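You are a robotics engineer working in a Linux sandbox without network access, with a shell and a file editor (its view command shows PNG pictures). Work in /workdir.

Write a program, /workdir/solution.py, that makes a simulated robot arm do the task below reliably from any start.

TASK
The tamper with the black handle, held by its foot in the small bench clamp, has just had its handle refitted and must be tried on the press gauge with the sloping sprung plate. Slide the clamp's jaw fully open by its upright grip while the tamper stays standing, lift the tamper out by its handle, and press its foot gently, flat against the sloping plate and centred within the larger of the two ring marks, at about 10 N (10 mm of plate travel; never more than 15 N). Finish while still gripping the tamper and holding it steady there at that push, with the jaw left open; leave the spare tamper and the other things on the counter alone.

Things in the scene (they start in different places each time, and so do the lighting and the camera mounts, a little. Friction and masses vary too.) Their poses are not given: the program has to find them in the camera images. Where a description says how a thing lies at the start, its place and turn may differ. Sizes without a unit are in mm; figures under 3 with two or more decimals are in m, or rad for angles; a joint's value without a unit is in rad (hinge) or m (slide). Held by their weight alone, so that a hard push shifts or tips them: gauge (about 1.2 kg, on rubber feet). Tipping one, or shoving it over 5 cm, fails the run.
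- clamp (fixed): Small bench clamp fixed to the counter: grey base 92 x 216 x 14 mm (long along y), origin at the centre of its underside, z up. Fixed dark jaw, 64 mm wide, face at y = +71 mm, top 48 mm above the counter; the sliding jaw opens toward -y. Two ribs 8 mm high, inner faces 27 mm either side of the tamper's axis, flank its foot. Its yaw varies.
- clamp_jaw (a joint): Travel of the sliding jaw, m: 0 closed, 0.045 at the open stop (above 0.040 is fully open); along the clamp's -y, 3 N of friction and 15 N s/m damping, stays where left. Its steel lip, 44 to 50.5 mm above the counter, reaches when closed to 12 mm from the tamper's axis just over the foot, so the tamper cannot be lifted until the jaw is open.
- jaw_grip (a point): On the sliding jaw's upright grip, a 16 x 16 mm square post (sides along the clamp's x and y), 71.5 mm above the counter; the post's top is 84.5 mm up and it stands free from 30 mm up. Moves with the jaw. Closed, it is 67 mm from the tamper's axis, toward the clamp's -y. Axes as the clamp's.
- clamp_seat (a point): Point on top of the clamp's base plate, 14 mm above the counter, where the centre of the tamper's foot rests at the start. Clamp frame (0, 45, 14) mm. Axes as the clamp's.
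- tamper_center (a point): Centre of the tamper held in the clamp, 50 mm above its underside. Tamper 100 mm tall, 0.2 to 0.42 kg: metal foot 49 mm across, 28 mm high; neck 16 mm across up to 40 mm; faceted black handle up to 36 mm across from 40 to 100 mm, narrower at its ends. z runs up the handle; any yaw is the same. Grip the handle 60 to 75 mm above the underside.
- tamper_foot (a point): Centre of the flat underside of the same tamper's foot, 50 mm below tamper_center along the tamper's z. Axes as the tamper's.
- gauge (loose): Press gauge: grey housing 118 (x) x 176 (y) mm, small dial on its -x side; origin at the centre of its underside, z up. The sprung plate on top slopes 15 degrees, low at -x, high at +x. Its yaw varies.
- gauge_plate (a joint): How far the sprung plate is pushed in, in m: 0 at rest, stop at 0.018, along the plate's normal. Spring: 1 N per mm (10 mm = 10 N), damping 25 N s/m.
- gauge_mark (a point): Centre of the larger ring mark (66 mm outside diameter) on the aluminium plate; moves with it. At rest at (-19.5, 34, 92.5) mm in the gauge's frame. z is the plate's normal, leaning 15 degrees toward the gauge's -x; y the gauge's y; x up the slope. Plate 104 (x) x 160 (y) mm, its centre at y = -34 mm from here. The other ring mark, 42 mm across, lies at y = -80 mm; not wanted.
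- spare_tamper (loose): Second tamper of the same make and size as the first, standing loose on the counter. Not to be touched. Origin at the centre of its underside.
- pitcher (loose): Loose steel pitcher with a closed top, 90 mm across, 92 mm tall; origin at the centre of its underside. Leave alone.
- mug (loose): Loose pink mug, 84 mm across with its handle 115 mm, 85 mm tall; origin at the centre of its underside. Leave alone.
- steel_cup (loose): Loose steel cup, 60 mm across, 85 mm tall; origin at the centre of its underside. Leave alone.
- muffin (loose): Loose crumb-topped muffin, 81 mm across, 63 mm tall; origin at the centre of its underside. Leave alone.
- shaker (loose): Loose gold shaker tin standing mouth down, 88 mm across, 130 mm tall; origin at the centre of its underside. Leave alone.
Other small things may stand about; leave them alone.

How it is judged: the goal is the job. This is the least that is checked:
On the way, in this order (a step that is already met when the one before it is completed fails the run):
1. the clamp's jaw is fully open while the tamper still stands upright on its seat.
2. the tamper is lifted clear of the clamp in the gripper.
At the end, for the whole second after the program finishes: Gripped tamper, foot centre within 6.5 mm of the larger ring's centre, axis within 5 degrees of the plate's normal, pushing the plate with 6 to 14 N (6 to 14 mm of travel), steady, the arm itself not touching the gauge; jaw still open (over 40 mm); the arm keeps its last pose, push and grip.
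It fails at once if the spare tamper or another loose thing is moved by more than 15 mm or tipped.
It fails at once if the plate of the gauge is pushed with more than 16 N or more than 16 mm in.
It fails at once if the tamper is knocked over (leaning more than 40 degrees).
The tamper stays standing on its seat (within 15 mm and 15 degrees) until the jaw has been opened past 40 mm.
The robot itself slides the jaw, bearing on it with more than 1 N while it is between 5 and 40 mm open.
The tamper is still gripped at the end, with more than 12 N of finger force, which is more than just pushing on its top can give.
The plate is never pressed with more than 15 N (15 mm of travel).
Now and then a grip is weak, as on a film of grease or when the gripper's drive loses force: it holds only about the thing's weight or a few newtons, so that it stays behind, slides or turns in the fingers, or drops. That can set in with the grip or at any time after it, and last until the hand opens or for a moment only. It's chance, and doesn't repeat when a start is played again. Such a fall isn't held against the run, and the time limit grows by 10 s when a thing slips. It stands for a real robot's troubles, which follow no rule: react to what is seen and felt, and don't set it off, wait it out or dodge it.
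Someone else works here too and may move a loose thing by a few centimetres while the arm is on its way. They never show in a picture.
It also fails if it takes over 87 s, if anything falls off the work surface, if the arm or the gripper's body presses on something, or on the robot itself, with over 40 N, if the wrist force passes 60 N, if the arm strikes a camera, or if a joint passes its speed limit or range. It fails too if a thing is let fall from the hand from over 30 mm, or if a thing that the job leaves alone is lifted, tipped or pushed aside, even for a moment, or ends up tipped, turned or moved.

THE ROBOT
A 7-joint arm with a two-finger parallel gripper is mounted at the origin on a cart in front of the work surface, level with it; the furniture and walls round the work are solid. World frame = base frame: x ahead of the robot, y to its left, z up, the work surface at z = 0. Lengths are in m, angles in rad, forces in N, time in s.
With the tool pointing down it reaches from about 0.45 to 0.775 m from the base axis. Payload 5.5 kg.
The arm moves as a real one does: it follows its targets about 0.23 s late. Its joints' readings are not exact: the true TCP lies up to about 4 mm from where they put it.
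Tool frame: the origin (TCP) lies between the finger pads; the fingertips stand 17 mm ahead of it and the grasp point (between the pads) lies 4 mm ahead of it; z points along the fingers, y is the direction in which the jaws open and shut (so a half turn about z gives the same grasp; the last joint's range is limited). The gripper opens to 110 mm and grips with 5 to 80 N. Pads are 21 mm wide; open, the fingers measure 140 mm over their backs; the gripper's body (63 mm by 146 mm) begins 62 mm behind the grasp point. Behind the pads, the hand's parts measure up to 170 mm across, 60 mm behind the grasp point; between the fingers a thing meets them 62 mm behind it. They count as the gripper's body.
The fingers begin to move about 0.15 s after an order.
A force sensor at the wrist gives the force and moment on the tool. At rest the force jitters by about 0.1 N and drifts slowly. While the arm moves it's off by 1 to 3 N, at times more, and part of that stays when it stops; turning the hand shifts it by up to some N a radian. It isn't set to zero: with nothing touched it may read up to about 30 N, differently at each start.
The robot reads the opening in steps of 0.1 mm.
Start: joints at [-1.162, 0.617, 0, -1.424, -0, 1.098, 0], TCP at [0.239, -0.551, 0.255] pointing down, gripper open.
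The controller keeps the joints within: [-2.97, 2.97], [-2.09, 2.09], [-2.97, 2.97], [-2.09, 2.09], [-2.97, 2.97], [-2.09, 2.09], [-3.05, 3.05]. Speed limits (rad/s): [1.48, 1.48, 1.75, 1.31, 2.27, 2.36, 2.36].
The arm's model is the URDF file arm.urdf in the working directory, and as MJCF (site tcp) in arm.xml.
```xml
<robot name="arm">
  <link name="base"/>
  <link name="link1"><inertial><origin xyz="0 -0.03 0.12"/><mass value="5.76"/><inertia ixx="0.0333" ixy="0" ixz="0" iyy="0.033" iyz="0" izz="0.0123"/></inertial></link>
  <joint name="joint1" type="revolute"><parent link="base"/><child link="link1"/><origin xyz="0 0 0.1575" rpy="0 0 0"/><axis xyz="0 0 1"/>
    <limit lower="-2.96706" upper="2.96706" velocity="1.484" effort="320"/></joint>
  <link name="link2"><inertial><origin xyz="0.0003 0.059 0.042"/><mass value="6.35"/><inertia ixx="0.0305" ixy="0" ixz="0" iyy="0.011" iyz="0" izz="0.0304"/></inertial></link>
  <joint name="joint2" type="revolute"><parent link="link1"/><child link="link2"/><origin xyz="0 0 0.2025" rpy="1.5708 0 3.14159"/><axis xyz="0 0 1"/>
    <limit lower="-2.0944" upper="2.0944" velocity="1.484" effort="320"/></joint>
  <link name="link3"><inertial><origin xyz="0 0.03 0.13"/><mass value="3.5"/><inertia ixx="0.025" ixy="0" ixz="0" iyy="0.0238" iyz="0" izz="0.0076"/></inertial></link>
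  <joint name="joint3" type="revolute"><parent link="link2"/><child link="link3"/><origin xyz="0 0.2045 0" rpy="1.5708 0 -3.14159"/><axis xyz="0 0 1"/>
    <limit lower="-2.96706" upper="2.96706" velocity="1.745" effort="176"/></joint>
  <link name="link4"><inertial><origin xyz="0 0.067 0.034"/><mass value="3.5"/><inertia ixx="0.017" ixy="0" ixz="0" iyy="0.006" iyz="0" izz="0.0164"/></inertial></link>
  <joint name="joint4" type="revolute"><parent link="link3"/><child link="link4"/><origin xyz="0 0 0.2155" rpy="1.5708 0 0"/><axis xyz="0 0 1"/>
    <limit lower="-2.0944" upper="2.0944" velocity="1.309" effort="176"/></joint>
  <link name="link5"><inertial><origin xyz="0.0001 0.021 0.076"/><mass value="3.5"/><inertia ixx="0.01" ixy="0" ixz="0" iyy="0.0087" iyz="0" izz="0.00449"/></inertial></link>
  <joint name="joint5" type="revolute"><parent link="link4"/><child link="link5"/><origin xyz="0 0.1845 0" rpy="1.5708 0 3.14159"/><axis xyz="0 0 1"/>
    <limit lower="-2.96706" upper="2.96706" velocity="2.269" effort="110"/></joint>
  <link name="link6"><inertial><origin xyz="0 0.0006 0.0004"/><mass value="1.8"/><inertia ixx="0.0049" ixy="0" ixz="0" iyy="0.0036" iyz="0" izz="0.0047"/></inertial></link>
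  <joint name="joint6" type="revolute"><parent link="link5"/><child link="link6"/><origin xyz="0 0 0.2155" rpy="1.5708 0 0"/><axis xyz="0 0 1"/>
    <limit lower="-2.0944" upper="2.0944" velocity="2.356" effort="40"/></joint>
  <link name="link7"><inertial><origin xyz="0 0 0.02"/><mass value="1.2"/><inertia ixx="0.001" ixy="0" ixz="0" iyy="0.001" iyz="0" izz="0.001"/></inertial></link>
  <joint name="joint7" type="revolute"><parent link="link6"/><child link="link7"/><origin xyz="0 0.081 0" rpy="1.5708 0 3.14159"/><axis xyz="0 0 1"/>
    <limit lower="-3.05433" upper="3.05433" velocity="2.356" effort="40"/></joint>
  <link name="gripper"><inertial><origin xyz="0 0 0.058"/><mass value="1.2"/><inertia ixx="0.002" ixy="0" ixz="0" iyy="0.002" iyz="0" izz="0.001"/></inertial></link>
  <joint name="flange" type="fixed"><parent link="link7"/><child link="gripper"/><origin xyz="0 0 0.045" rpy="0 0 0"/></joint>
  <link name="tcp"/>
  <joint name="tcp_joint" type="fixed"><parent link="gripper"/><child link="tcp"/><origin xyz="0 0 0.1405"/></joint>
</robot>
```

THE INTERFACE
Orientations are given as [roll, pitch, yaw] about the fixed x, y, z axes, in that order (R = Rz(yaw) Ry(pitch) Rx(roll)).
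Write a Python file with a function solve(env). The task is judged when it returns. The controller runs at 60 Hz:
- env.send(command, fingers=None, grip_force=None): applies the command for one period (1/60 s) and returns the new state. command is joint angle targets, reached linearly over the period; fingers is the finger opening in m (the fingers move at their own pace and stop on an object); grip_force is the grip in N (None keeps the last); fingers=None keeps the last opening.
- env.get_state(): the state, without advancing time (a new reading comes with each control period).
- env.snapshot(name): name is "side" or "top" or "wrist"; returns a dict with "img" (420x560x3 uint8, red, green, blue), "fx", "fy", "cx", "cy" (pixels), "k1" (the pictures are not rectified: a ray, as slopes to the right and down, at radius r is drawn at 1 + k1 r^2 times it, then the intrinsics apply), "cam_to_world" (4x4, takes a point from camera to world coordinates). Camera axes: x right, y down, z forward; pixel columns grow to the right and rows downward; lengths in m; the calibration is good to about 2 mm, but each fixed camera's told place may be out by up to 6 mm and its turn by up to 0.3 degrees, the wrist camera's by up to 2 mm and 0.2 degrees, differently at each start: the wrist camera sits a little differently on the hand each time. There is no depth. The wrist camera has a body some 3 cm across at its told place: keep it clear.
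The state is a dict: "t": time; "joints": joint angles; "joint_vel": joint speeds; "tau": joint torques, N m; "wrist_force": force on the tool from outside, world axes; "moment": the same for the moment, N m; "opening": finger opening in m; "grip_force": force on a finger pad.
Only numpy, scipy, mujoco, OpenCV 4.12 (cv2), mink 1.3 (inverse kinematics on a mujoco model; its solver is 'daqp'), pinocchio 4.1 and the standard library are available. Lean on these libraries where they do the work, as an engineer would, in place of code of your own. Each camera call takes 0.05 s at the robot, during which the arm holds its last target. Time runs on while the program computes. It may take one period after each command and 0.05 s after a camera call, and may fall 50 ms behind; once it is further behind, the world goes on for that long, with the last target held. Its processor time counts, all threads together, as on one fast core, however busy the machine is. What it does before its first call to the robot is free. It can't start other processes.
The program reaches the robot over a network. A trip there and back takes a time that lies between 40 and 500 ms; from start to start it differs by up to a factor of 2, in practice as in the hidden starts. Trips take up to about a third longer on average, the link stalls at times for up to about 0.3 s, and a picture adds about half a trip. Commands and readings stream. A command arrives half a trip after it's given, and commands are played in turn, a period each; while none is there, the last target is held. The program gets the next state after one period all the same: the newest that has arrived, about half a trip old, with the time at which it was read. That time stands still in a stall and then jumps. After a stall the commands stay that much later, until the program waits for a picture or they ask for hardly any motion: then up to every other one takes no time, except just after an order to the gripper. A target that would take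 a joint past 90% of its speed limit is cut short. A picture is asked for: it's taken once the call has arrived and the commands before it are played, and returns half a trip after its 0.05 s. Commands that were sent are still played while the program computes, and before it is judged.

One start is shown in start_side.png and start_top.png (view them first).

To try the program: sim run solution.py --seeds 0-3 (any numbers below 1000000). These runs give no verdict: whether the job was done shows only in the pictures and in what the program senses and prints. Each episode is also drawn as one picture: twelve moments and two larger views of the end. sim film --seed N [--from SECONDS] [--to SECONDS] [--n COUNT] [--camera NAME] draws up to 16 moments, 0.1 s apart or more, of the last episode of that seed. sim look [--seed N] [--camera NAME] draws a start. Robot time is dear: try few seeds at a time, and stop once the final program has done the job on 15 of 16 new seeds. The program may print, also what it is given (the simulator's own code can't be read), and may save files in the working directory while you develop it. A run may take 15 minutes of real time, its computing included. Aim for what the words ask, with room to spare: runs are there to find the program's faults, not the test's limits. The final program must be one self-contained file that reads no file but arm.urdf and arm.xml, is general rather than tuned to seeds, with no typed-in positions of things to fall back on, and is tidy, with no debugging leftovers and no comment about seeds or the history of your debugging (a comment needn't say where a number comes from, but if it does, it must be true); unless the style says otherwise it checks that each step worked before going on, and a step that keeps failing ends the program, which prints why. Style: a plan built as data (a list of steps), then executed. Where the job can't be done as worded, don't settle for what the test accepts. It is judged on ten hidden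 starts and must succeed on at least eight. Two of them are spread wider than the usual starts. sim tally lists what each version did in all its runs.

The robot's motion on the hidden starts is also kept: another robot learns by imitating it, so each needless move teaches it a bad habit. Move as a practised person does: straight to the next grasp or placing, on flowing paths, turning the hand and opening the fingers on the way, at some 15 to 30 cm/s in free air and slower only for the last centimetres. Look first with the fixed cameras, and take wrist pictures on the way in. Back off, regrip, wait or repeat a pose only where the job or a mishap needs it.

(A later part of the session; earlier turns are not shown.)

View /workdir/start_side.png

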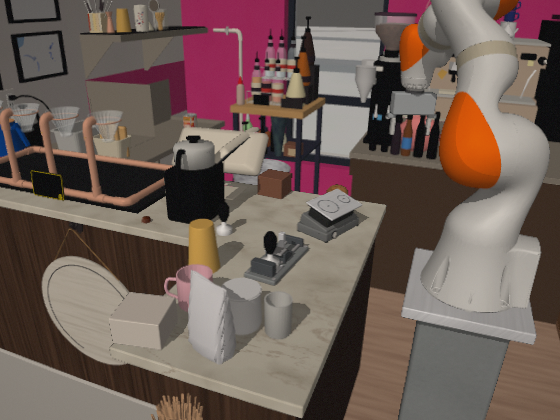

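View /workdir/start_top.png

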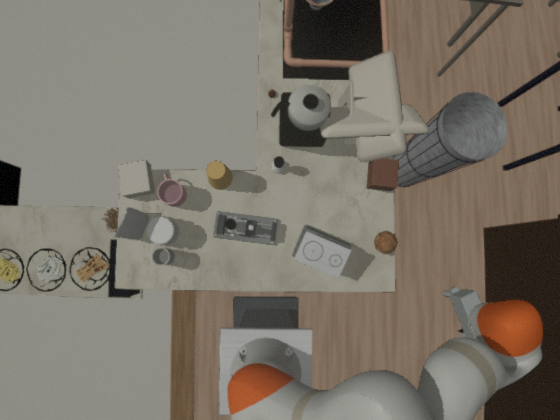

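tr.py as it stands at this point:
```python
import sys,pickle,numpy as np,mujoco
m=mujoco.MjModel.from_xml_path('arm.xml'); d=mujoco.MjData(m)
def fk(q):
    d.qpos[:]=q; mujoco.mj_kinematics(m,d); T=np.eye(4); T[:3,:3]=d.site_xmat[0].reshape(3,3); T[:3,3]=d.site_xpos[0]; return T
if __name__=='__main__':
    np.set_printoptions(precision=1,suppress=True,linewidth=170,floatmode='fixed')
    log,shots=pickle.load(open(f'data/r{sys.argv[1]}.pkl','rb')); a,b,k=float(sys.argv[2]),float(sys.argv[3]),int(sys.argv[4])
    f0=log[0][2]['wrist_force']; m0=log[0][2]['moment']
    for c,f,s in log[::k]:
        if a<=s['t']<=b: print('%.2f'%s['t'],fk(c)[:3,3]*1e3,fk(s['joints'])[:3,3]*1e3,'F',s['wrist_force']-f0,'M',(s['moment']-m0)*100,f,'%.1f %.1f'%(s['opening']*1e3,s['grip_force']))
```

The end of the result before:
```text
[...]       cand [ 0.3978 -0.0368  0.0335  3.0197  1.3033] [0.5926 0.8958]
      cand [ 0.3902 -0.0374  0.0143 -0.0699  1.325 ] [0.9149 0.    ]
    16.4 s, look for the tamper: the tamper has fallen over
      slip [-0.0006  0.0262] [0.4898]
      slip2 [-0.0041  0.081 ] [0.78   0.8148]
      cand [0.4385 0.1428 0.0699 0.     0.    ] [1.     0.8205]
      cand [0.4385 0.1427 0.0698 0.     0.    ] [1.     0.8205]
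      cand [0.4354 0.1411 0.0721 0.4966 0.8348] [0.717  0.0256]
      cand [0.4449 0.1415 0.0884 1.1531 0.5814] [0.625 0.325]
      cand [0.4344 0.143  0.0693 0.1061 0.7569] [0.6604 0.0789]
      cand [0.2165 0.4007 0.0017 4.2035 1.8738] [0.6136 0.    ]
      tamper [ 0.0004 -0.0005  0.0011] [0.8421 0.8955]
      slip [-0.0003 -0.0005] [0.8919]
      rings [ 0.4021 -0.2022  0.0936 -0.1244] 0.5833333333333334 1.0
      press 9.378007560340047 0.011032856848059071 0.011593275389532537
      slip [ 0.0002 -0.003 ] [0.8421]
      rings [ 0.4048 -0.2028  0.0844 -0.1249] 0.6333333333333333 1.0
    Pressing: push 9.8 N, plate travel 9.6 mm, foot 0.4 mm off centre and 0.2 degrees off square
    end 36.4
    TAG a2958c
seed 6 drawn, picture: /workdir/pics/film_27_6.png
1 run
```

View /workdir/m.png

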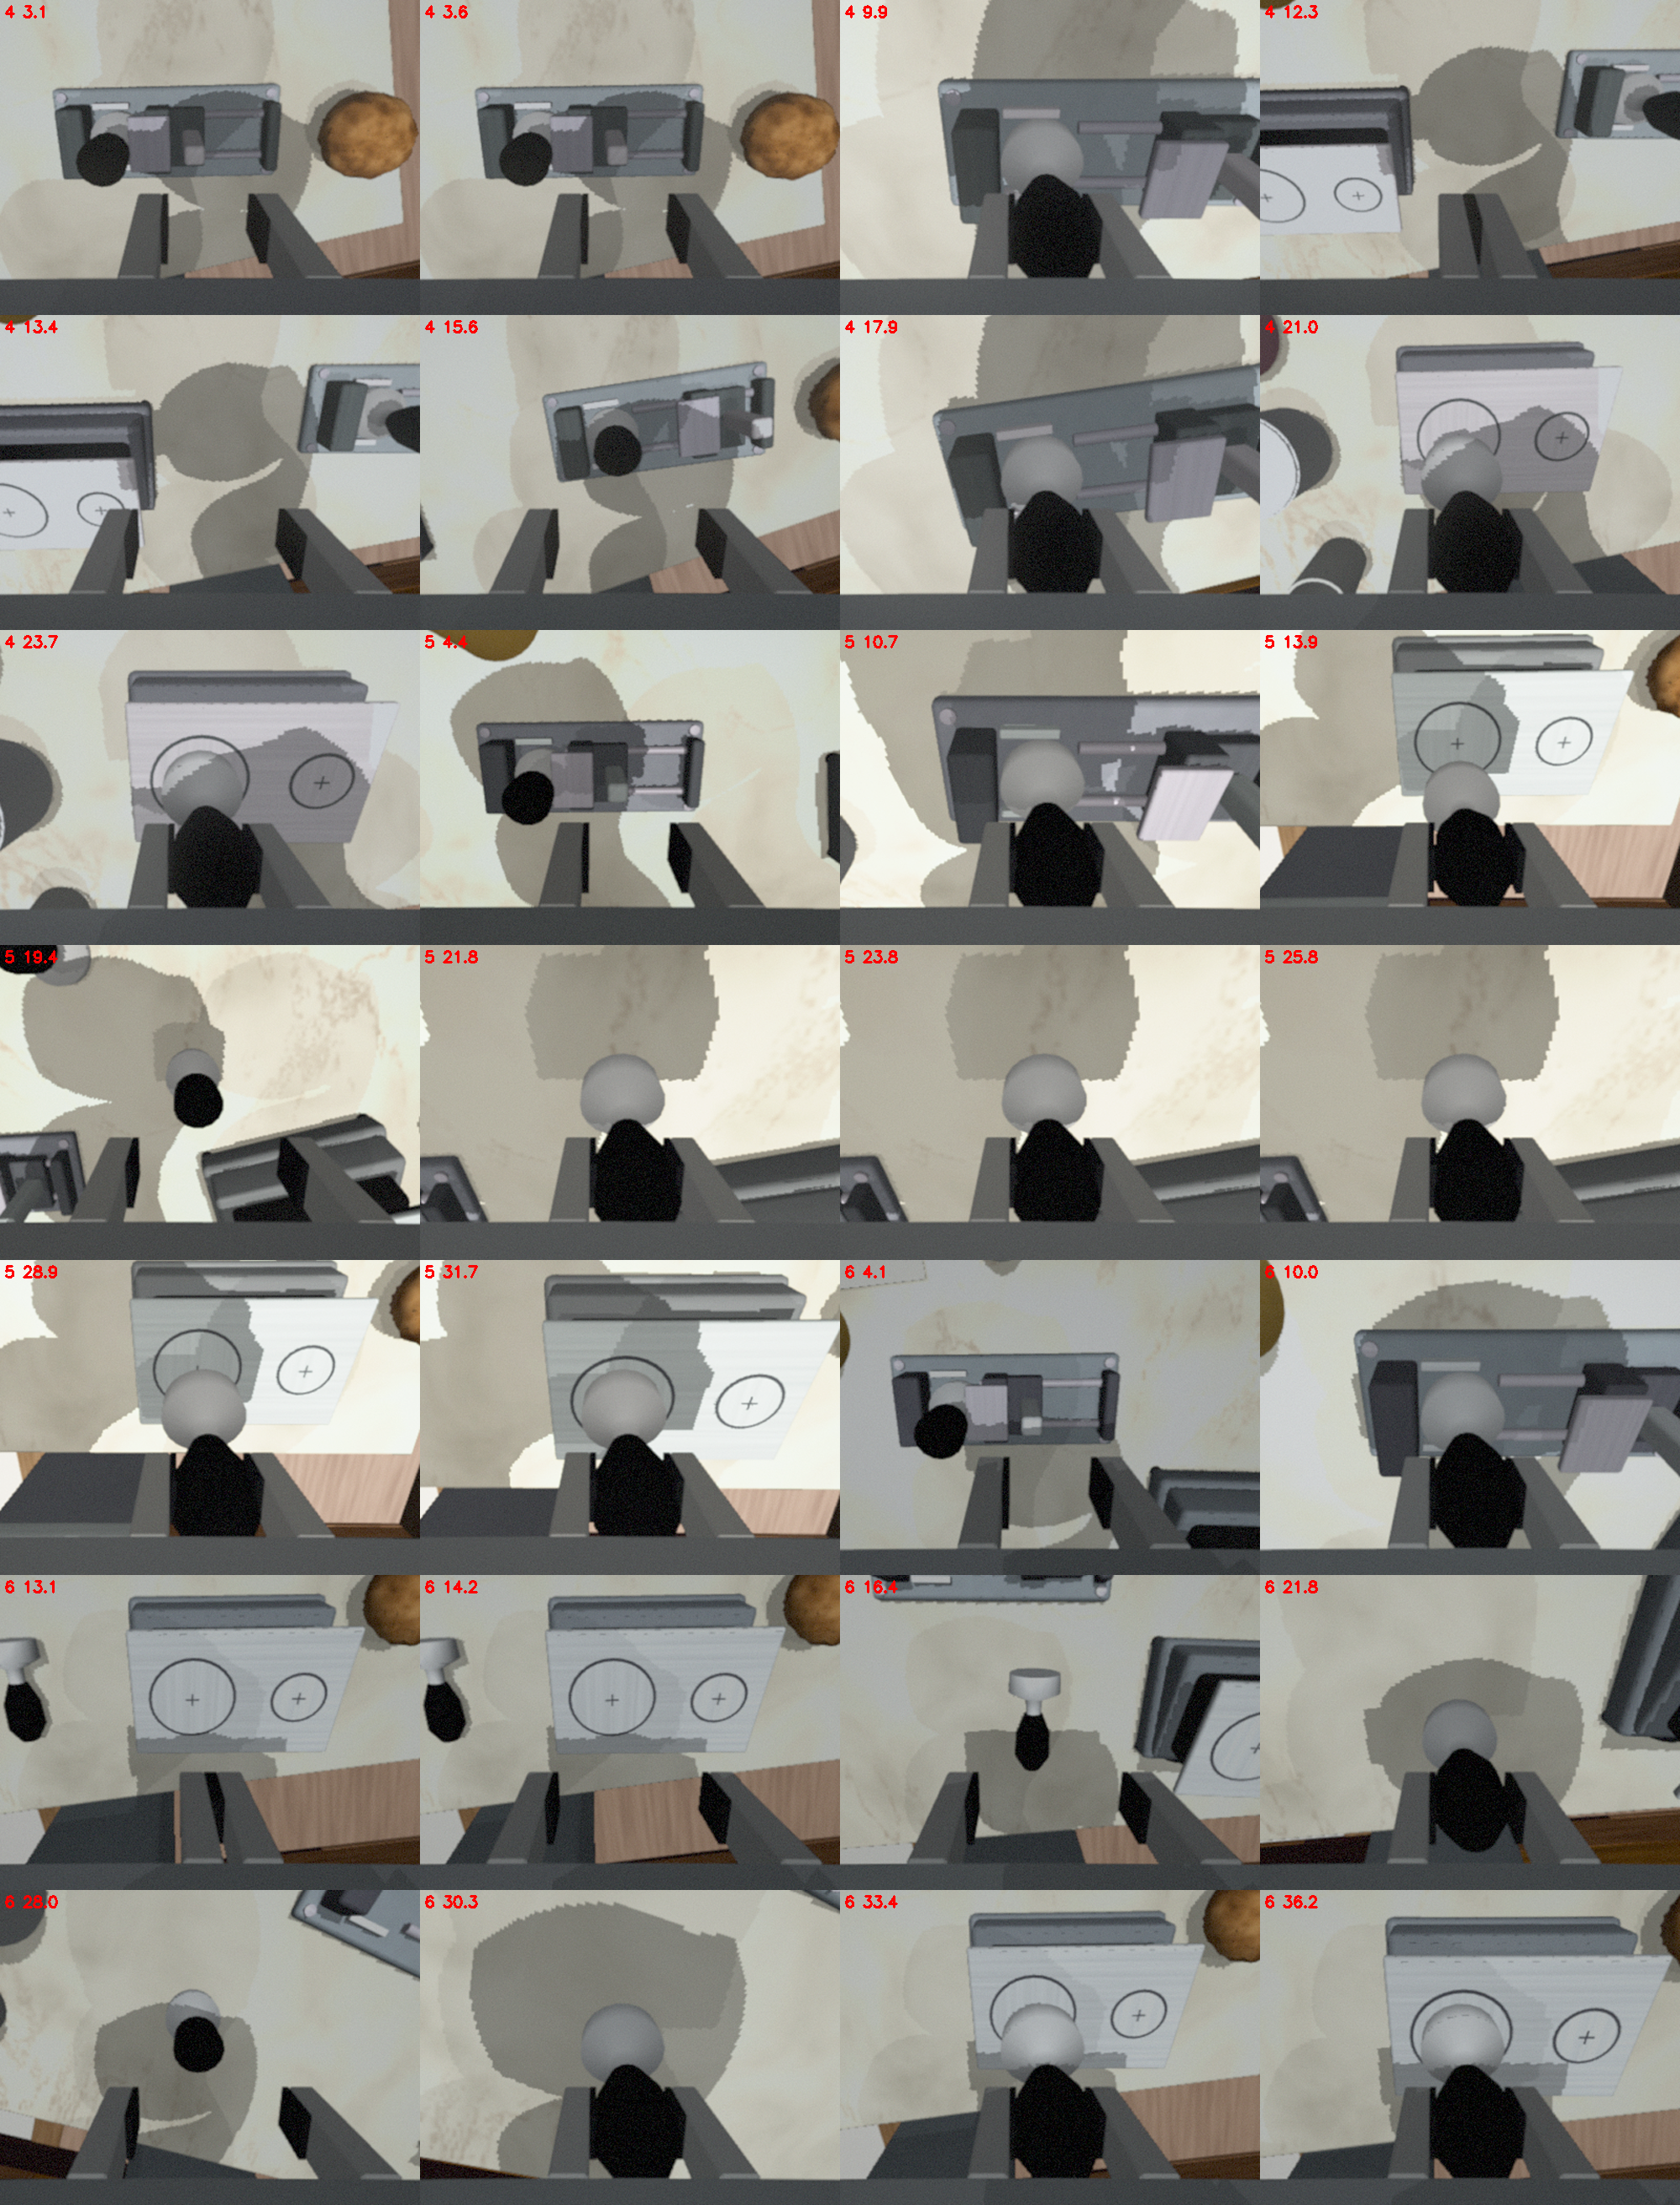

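```bash
cd /workdir; python tr.py 5 20.8 26.6 8; echo; python tr.py 6 17 27 15
```

```text
20.93 [ 565.7 -152.7   70.2] [ 565.7 -152.7   87.2] F [ 0.6 -0.7 -0.8] M [-28.3 -48.9 -27.0] 0.062 61.9 0.0
21.07 [ 565.7 -152.7   70.2] [ 565.6 -152.7   75.9] F [ 0.4 -0.4 -0.4] M [-29.5 -48.7 -25.4] 0.0 61.9 0.0
21.21 [ 565.7 -152.7   70.2] [ 565.6 -152.7   71.3] F [ 0.4 -0.8 -0.1] M [-29.2 -47.6 -25.4] 0.0 61.9 0.0
21.32 [ 565.7 -152.7   70.2] [ 565.6 -152.7   70.5] F [ 0.7 -0.6  0.2] M [-28.8 -46.7 -26.6] 0.0 61.9 0.0
21.96 [ 565.7 -152.7   70.2] [ 565.6 -152.7   70.2] F [-0.2 -1.0 -0.5] M [-35.8 -40.3 -23.4] 0.0 34.1 9.6
22.07 [ 565.7 -152.7   70.2] [ 565.6 -152.7   70.2] F [-0.2 -0.9 -0.4] M [-34.4 -41.5 -21.9] 0.0 34.1 9.6
22.22 [ 565.7 -152.7   70.2] [ 565.6 -152.7   70.2] F [-0.3 -1.0 -0.5] M [-36.6 -41.9 -21.0] 0.0 34.1 9.6
22.34 [ 565.7 -152.7   70.2] [ 565.6 -152.7   70.2] F [-0.4 -1.0 -0.6] M [-36.2 -41.1 -23.0] 0.0 34.1 9.6
22.48 [ 565.7 -152.7   70.2] [ 565.6 -152.7   70.2] F [-0.3 -1.0 -0.5] M [-37.0 -39.0 -22.3] 0.062 34.1 9.6
22.62 [ 565.7 -152.7   70.2] [ 565.6 -152.7   70.2] F [-0.3 -0.9 -0.5] M [-34.5 -40.0 -24.2] 0.062 34.1 9.6
22.74 [ 565.7 -152.7   70.2] [ 565.6 -152.7   70.2] F [-0.3 -0.9 -0.5] M [-34.9 -39.4 -23.4] 0.062 34.1 9.6
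22.89 [ 565.7 -152.7   70.2] [ 565.6 -152.7   70.2] F [ 0.5 -0.4  0.3] M [-28.4 -47.7 -27.0] 0.062 39.0 0.0
23.01 [ 565.7 -152.7   70.2] [ 565.7 -152.7   70.2] F [ 0.4 -0.5  0.2] M [-27.0 -47.1 -26.0] 0.0 59.6 0.0
23.16 [ 565.7 -152.7   70.2] [ 565.7 -152.7   70.2] F [ 0.3 -0.5  0.2] M [-28.8 -46.9 -26.1] 0.0 61.9 0.0
23.30 [ 565.7 -152.7   70.2] [ 565.7 -152.7   70.2] F [ 0.4 -0.6  0.3] M [-30.5 -47.9 -26.1] 0.0 61.9 0.0
23.94 [ 565.7 -152.7   70.2] [ 565.6 -152.7   70.1] F [ 0.1 -1.1 -1.4] M [-38.1 -54.1 -23.5] 0.0 34.0 14.0
24.07 [ 565.7 -152.7   70.2] [ 565.6 -152.7   70.1] F [ 0.1 -1.1 -1.5] M [-37.1 -52.1 -25.2] 0.0 34.0 14.0
24.16 [ 565.7 -152.7   70.2] [ 565.6 -152.7   70.1] F [ 0.1 -1.0 -1.4] M [-37.8 -53.1 -23.9] 0.0 34.0 14.0
24.34 [ 565.7 -152.7   70.2] [ 565.6 -152.7   70.1] F [ 0.1 -1.0 -1.4] M [-36.0 -53.2 -22.9] 0.0 34.0 14.0
24.46 [ 565.7 -152.7   70.2] [ 565.6 -152.7   70.1] F [ 0.1 -1.1 -1.4] M [-36.8 -54.3 -23.3] 0.062 34.0 14.0
24.60 [ 565.7 -152.7   70.2] [ 565.6 -152.7   70.1] F [ 0.0 -1.1 -1.4] M [-36.9 -52.0 -23.5] 0.062 34.0 14.0
24.73 [ 565.7 -152.7   70.2] [ 565.6 -152.7   70.1] F [ 0.1 -1.0 -1.3] M [-37.5 -53.5 -23.4] 0.062 34.0 14.0
24.80 [ 565.7 -152.7   70.2] [ 565.6 -152.7   70.1] F [ 0.1 -1.1 -1.4] M [-36.0 -52.8 -22.0] 0.062 34.0 14.0
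25.00 [ 565.7 -152.7   70.2] [ 565.7 -152.7   70.2] F [ 0.3 -0.6  0.1] M [-28.7 -46.8 -26.6] 0.0 58.6 0.0
25.13 [ 565.7 -152.7   70.2] [ 565.7 -152.7   70.2] F [ 0.2 -0.7  0.2] M [-30.2 -46.8 -26.0] 0.0 61.8 0.0
25.23 [ 565.7 -152.7   70.2] [ 565.7 -152.7   70.2] F [ 0.4 -0.7  0.1] M [-29.3 -45.8 -26.2] 0.0 61.9 0.0
25.84 [ 565.7 -152.7   70.2] [ 565.7 -152.7   70.2] F [ 0.3 -1.0  0.5] M [-31.7 -43.7 -23.4] 0.0 33.5 50.0
26.00 [ 565.7 -152.7   72.0] [ 565.7 -152.7   70.2] F [ 0.1 -1.0  0.5] M [-31.4 -42.7 -24.5] 0.0 33.5 50.0
26.11 [ 565.7 -152.7   80.2] [ 565.7 -152.7   70.2] F [ 0.1 -1.0  0.5] M [-30.2 -42.9 -23.9] 0.0 33.5 50.0
26.28 [ 565.7 -152.7   98.5] [ 565.7 -152.7   70.2] F [ 0.2 -1.1 -0.0] M [-30.0 -47.2 -25.0] 0.0 33.5 50.0
26.42 [ 565.5 -152.6  124.6] [ 565.6 -152.7   70.7] F [ 0.5 -0.6 -4.6] M [-36.5 -74.4 -25.6] 0.0 33.5 50.0
26.52 [ 565.5 -152.6  148.9] [ 565.6 -152.7   73.4] F [ 0.4 -0.3 -5.1] M [-35.0 -73.0 -26.4] 0.0 33.5 50.0

17.05 [391.7 -37.3 143.1] [428.5 -36.4 194.0] F [-1.1 -0.2  0.2] M [ 8.2  2.7 12.9] 0.062 69.9 0.0
17.38 [390.9 -37.4  99.4] [420.9 -36.6 183.7] F [-1.3  0.4 -0.3] M [10.3 -0.1 11.0] 0.062 62.1 0.0
17.64 [391.2 -37.4  55.4] [403.2 -37.1 159.2] F [-1.5  0.0  0.3] M [14.0 -9.5  5.5] 0.062 61.9 0.0
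17.92 [391.3 -37.4  25.9] [392.2 -37.4 116.4] F [-1.1 -0.9  0.6] M [ 15.3 -16.0   2.5] 0.062 61.9 0.0
18.14 [391.5 -37.4  23.7] [391.8 -37.4  77.2] F [-0.6 -0.6  0.3] M [ 15.2 -16.3   1.9] 0.062 61.9 0.0
18.42 [391.5 -37.4  24.8] [391.5 -37.4  37.1] F [-1.0  0.0 -0.8] M [ 14.0 -20.0   0.8] 0.0 61.9 0.0
18.67 [391.5 -37.4  24.8] [391.4 -37.4  25.6] F [-1.1 -0.1 -0.2] M [ 14.7 -17.0   0.2] 0.0 61.9 0.0
18.89 [391.5 -37.4  24.8] [391.5 -37.4  24.8] F [-1.2 -0.1  0.1] M [ 14.1 -17.4   1.6] 0.0 42.1 0.0
19.15 [391.5 -37.4  29.7] [391.5 -37.4  24.8] F [-1.4 -0.0  0.8] M [ 14.8 -11.5   2.7] 0.0 35.0 6.0
19.39 [391.4 -37.4  46.1] [391.5 -37.4  24.8] F [-1.4 -0.2  0.6] M [ 13.2 -14.1   2.0] 0.0 35.0 6.0
19.66 [391.4 -37.4  60.9] [391.4 -37.4  29.7] F [-0.7  0.2 -1.8] M [ 12.4 -27.5   0.2] 0.0 35.0 6.0
19.92 [391.4 -37.4  75.7] [391.5 -37.4  44.1] F [-0.9  0.1 -1.8] M [ 13.9 -26.4   1.2] 0.0 35.0 6.0
20.15 [391.4 -37.4  90.6] [391.5 -37.4  58.0] F [-0.7  0.4 -1.3] M [ 15.6 -25.5   1.6] 0.0 35.0 6.0
20.37 [391.4 -37.4 105.4] [391.5 -37.4  70.8] F [-1.0  0.1 -2.0] M [ 12.6 -25.8   2.1] 0.0 35.0 6.0
20.66 [391.5 -37.4 110.8] [391.5 -37.4  84.4] F [-0.8  0.1 -2.4] M [ 14.7 -26.6  -1.5] 0.0 35.0 6.0
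20.92 [391.5 -37.4 109.8] [391.5 -37.4  98.2] F [-1.5  0.1 -2.4] M [ 11.7 -20.5   1.3] 0.0 35.0 6.0
21.14 [391.5 -37.4 109.8] [391.5 -37.4 108.0] F [-1.0 -0.1 -2.0] M [ 12.0 -28.8   1.7] 0.0 35.0 6.0
22.10 [391.5 -37.4 110.7] [391.4 -37.4 109.7] F [-1.0 -0.1 -2.5] M [ 13.7 -27.5   0.7] 0.0 34.1 50.0
22.35 [391.4 -37.4 138.1] [391.4 -37.4 109.7] F [-0.9 -0.1 -2.4] M [ 14.7 -27.5   0.7] 0.0 34.1 50.0
22.60 [391.3 -37.4 168.5] [391.4 -37.4 114.6] F [-1.0  0.1 -4.0] M [ 14.1 -29.2   1.2] 0.0 34.1 50.0
22.85 [391.3 -37.4 198.3] [391.6 -37.4 139.8] F [-0.9  0.1 -2.9] M [ 13.1 -27.7   1.7] 0.0 34.1 50.0
23.10 [393.7 -33.1 224.6] [391.6 -37.4 168.4] F [-1.3 -0.1 -2.6] M [ 12.5 -28.6   1.4] 0.0 34.1 50.0
23.35 [412.6   8.0 223.2] [391.6 -37.4 197.3] F [-1.5 -0.0 -2.4] M [ 11.8 -24.5   2.5] 0.0 34.1 50.0
23.58 [426.3  50.4 223.4] [395.6 -30.0 219.1] F [-1.6 -1.8 -0.8] M [  2.7 -20.8   1.6] 0.0 34.1 50.0
23.79 [435.6  95.4 223.7] [408.4  -2.4 222.9] F [-1.1  0.0 -2.0] M [ 13.4 -24.2  -0.4] 0.0 34.1 50.0
24.10 [439.9 141.2 222.5] [426.0  49.0 223.3] F [-0.3 -0.4 -2.8] M [ 15.6 -20.7  -6.1] 0.0 34.1 50.0
24.35 [439.8 145.0 181.8] [435.3  94.0 223.6] F [-0.9 -0.4 -2.1] M [ 18.2 -13.8  -9.8] 0.0 34.1 50.0
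24.60 [439.7 143.9 136.7] [439.7 135.1 218.1] F [-1.0  2.1 -0.1] M [ 36.1  -7.8 -15.2] 0.0 34.1 50.0
24.85 [439.7 143.9 100.5] [440.2 143.9 182.0] F [-1.5 -0.0 -2.6] M [ 20.9  -8.1 -12.7] 0.0 34.1 50.0
25.10 [439.9 144.0  92.6] [440.3 144.1 138.1] F [-0.5  0.6 -2.7] M [ 21.3  -8.3 -15.1] 0.0 34.1 50.0
25.33 [440.0 144.0  93.9] [439.9 144.0 106.9] F [-1.2 -0.5 -3.0] M [ 19.8  -8.0 -13.8] 0.0 34.1 50.0
25.55 [440.0 144.0  90.4] [439.9 144.0  95.7] F [-1.0 -0.3 -3.2] M [ 19.1  -8.9 -13.9] 0.0 34.1 50.0
25.83 [440.0 144.0  83.3] [439.9 144.0  93.7] F [-0.9 -0.3 -2.3] M [ 19.1  -8.8 -14.2] 0.0 34.8 10.0
26.01 [440.0 144.0  83.9] [439.9 144.0  91.6] F [-0.9 -0.2  5.4] M [ 21.0 -16.0 -14.0] 0.0 34.8 10.0
26.34 [440.0 144.0  83.9] [440.8 144.3  85.1] F [ 3.9  1.5 20.6] M [ 41.3 -62.2 -13.3] 0.07 34.8 10.0
26.57 [440.0 144.0  83.9] [440.5 144.2  84.2] F [-1.1 -0.3  0.4] M [ 17.6  -3.2 -12.5] 0.07 39.7 0.0
26.83 [440.0 144.0 101.8] [440.0 144.0  83.9] F [-1.2 -0.2  0.2] M [ 18.8  -3.8 -13.0] 0.07 69.7 0.0
```

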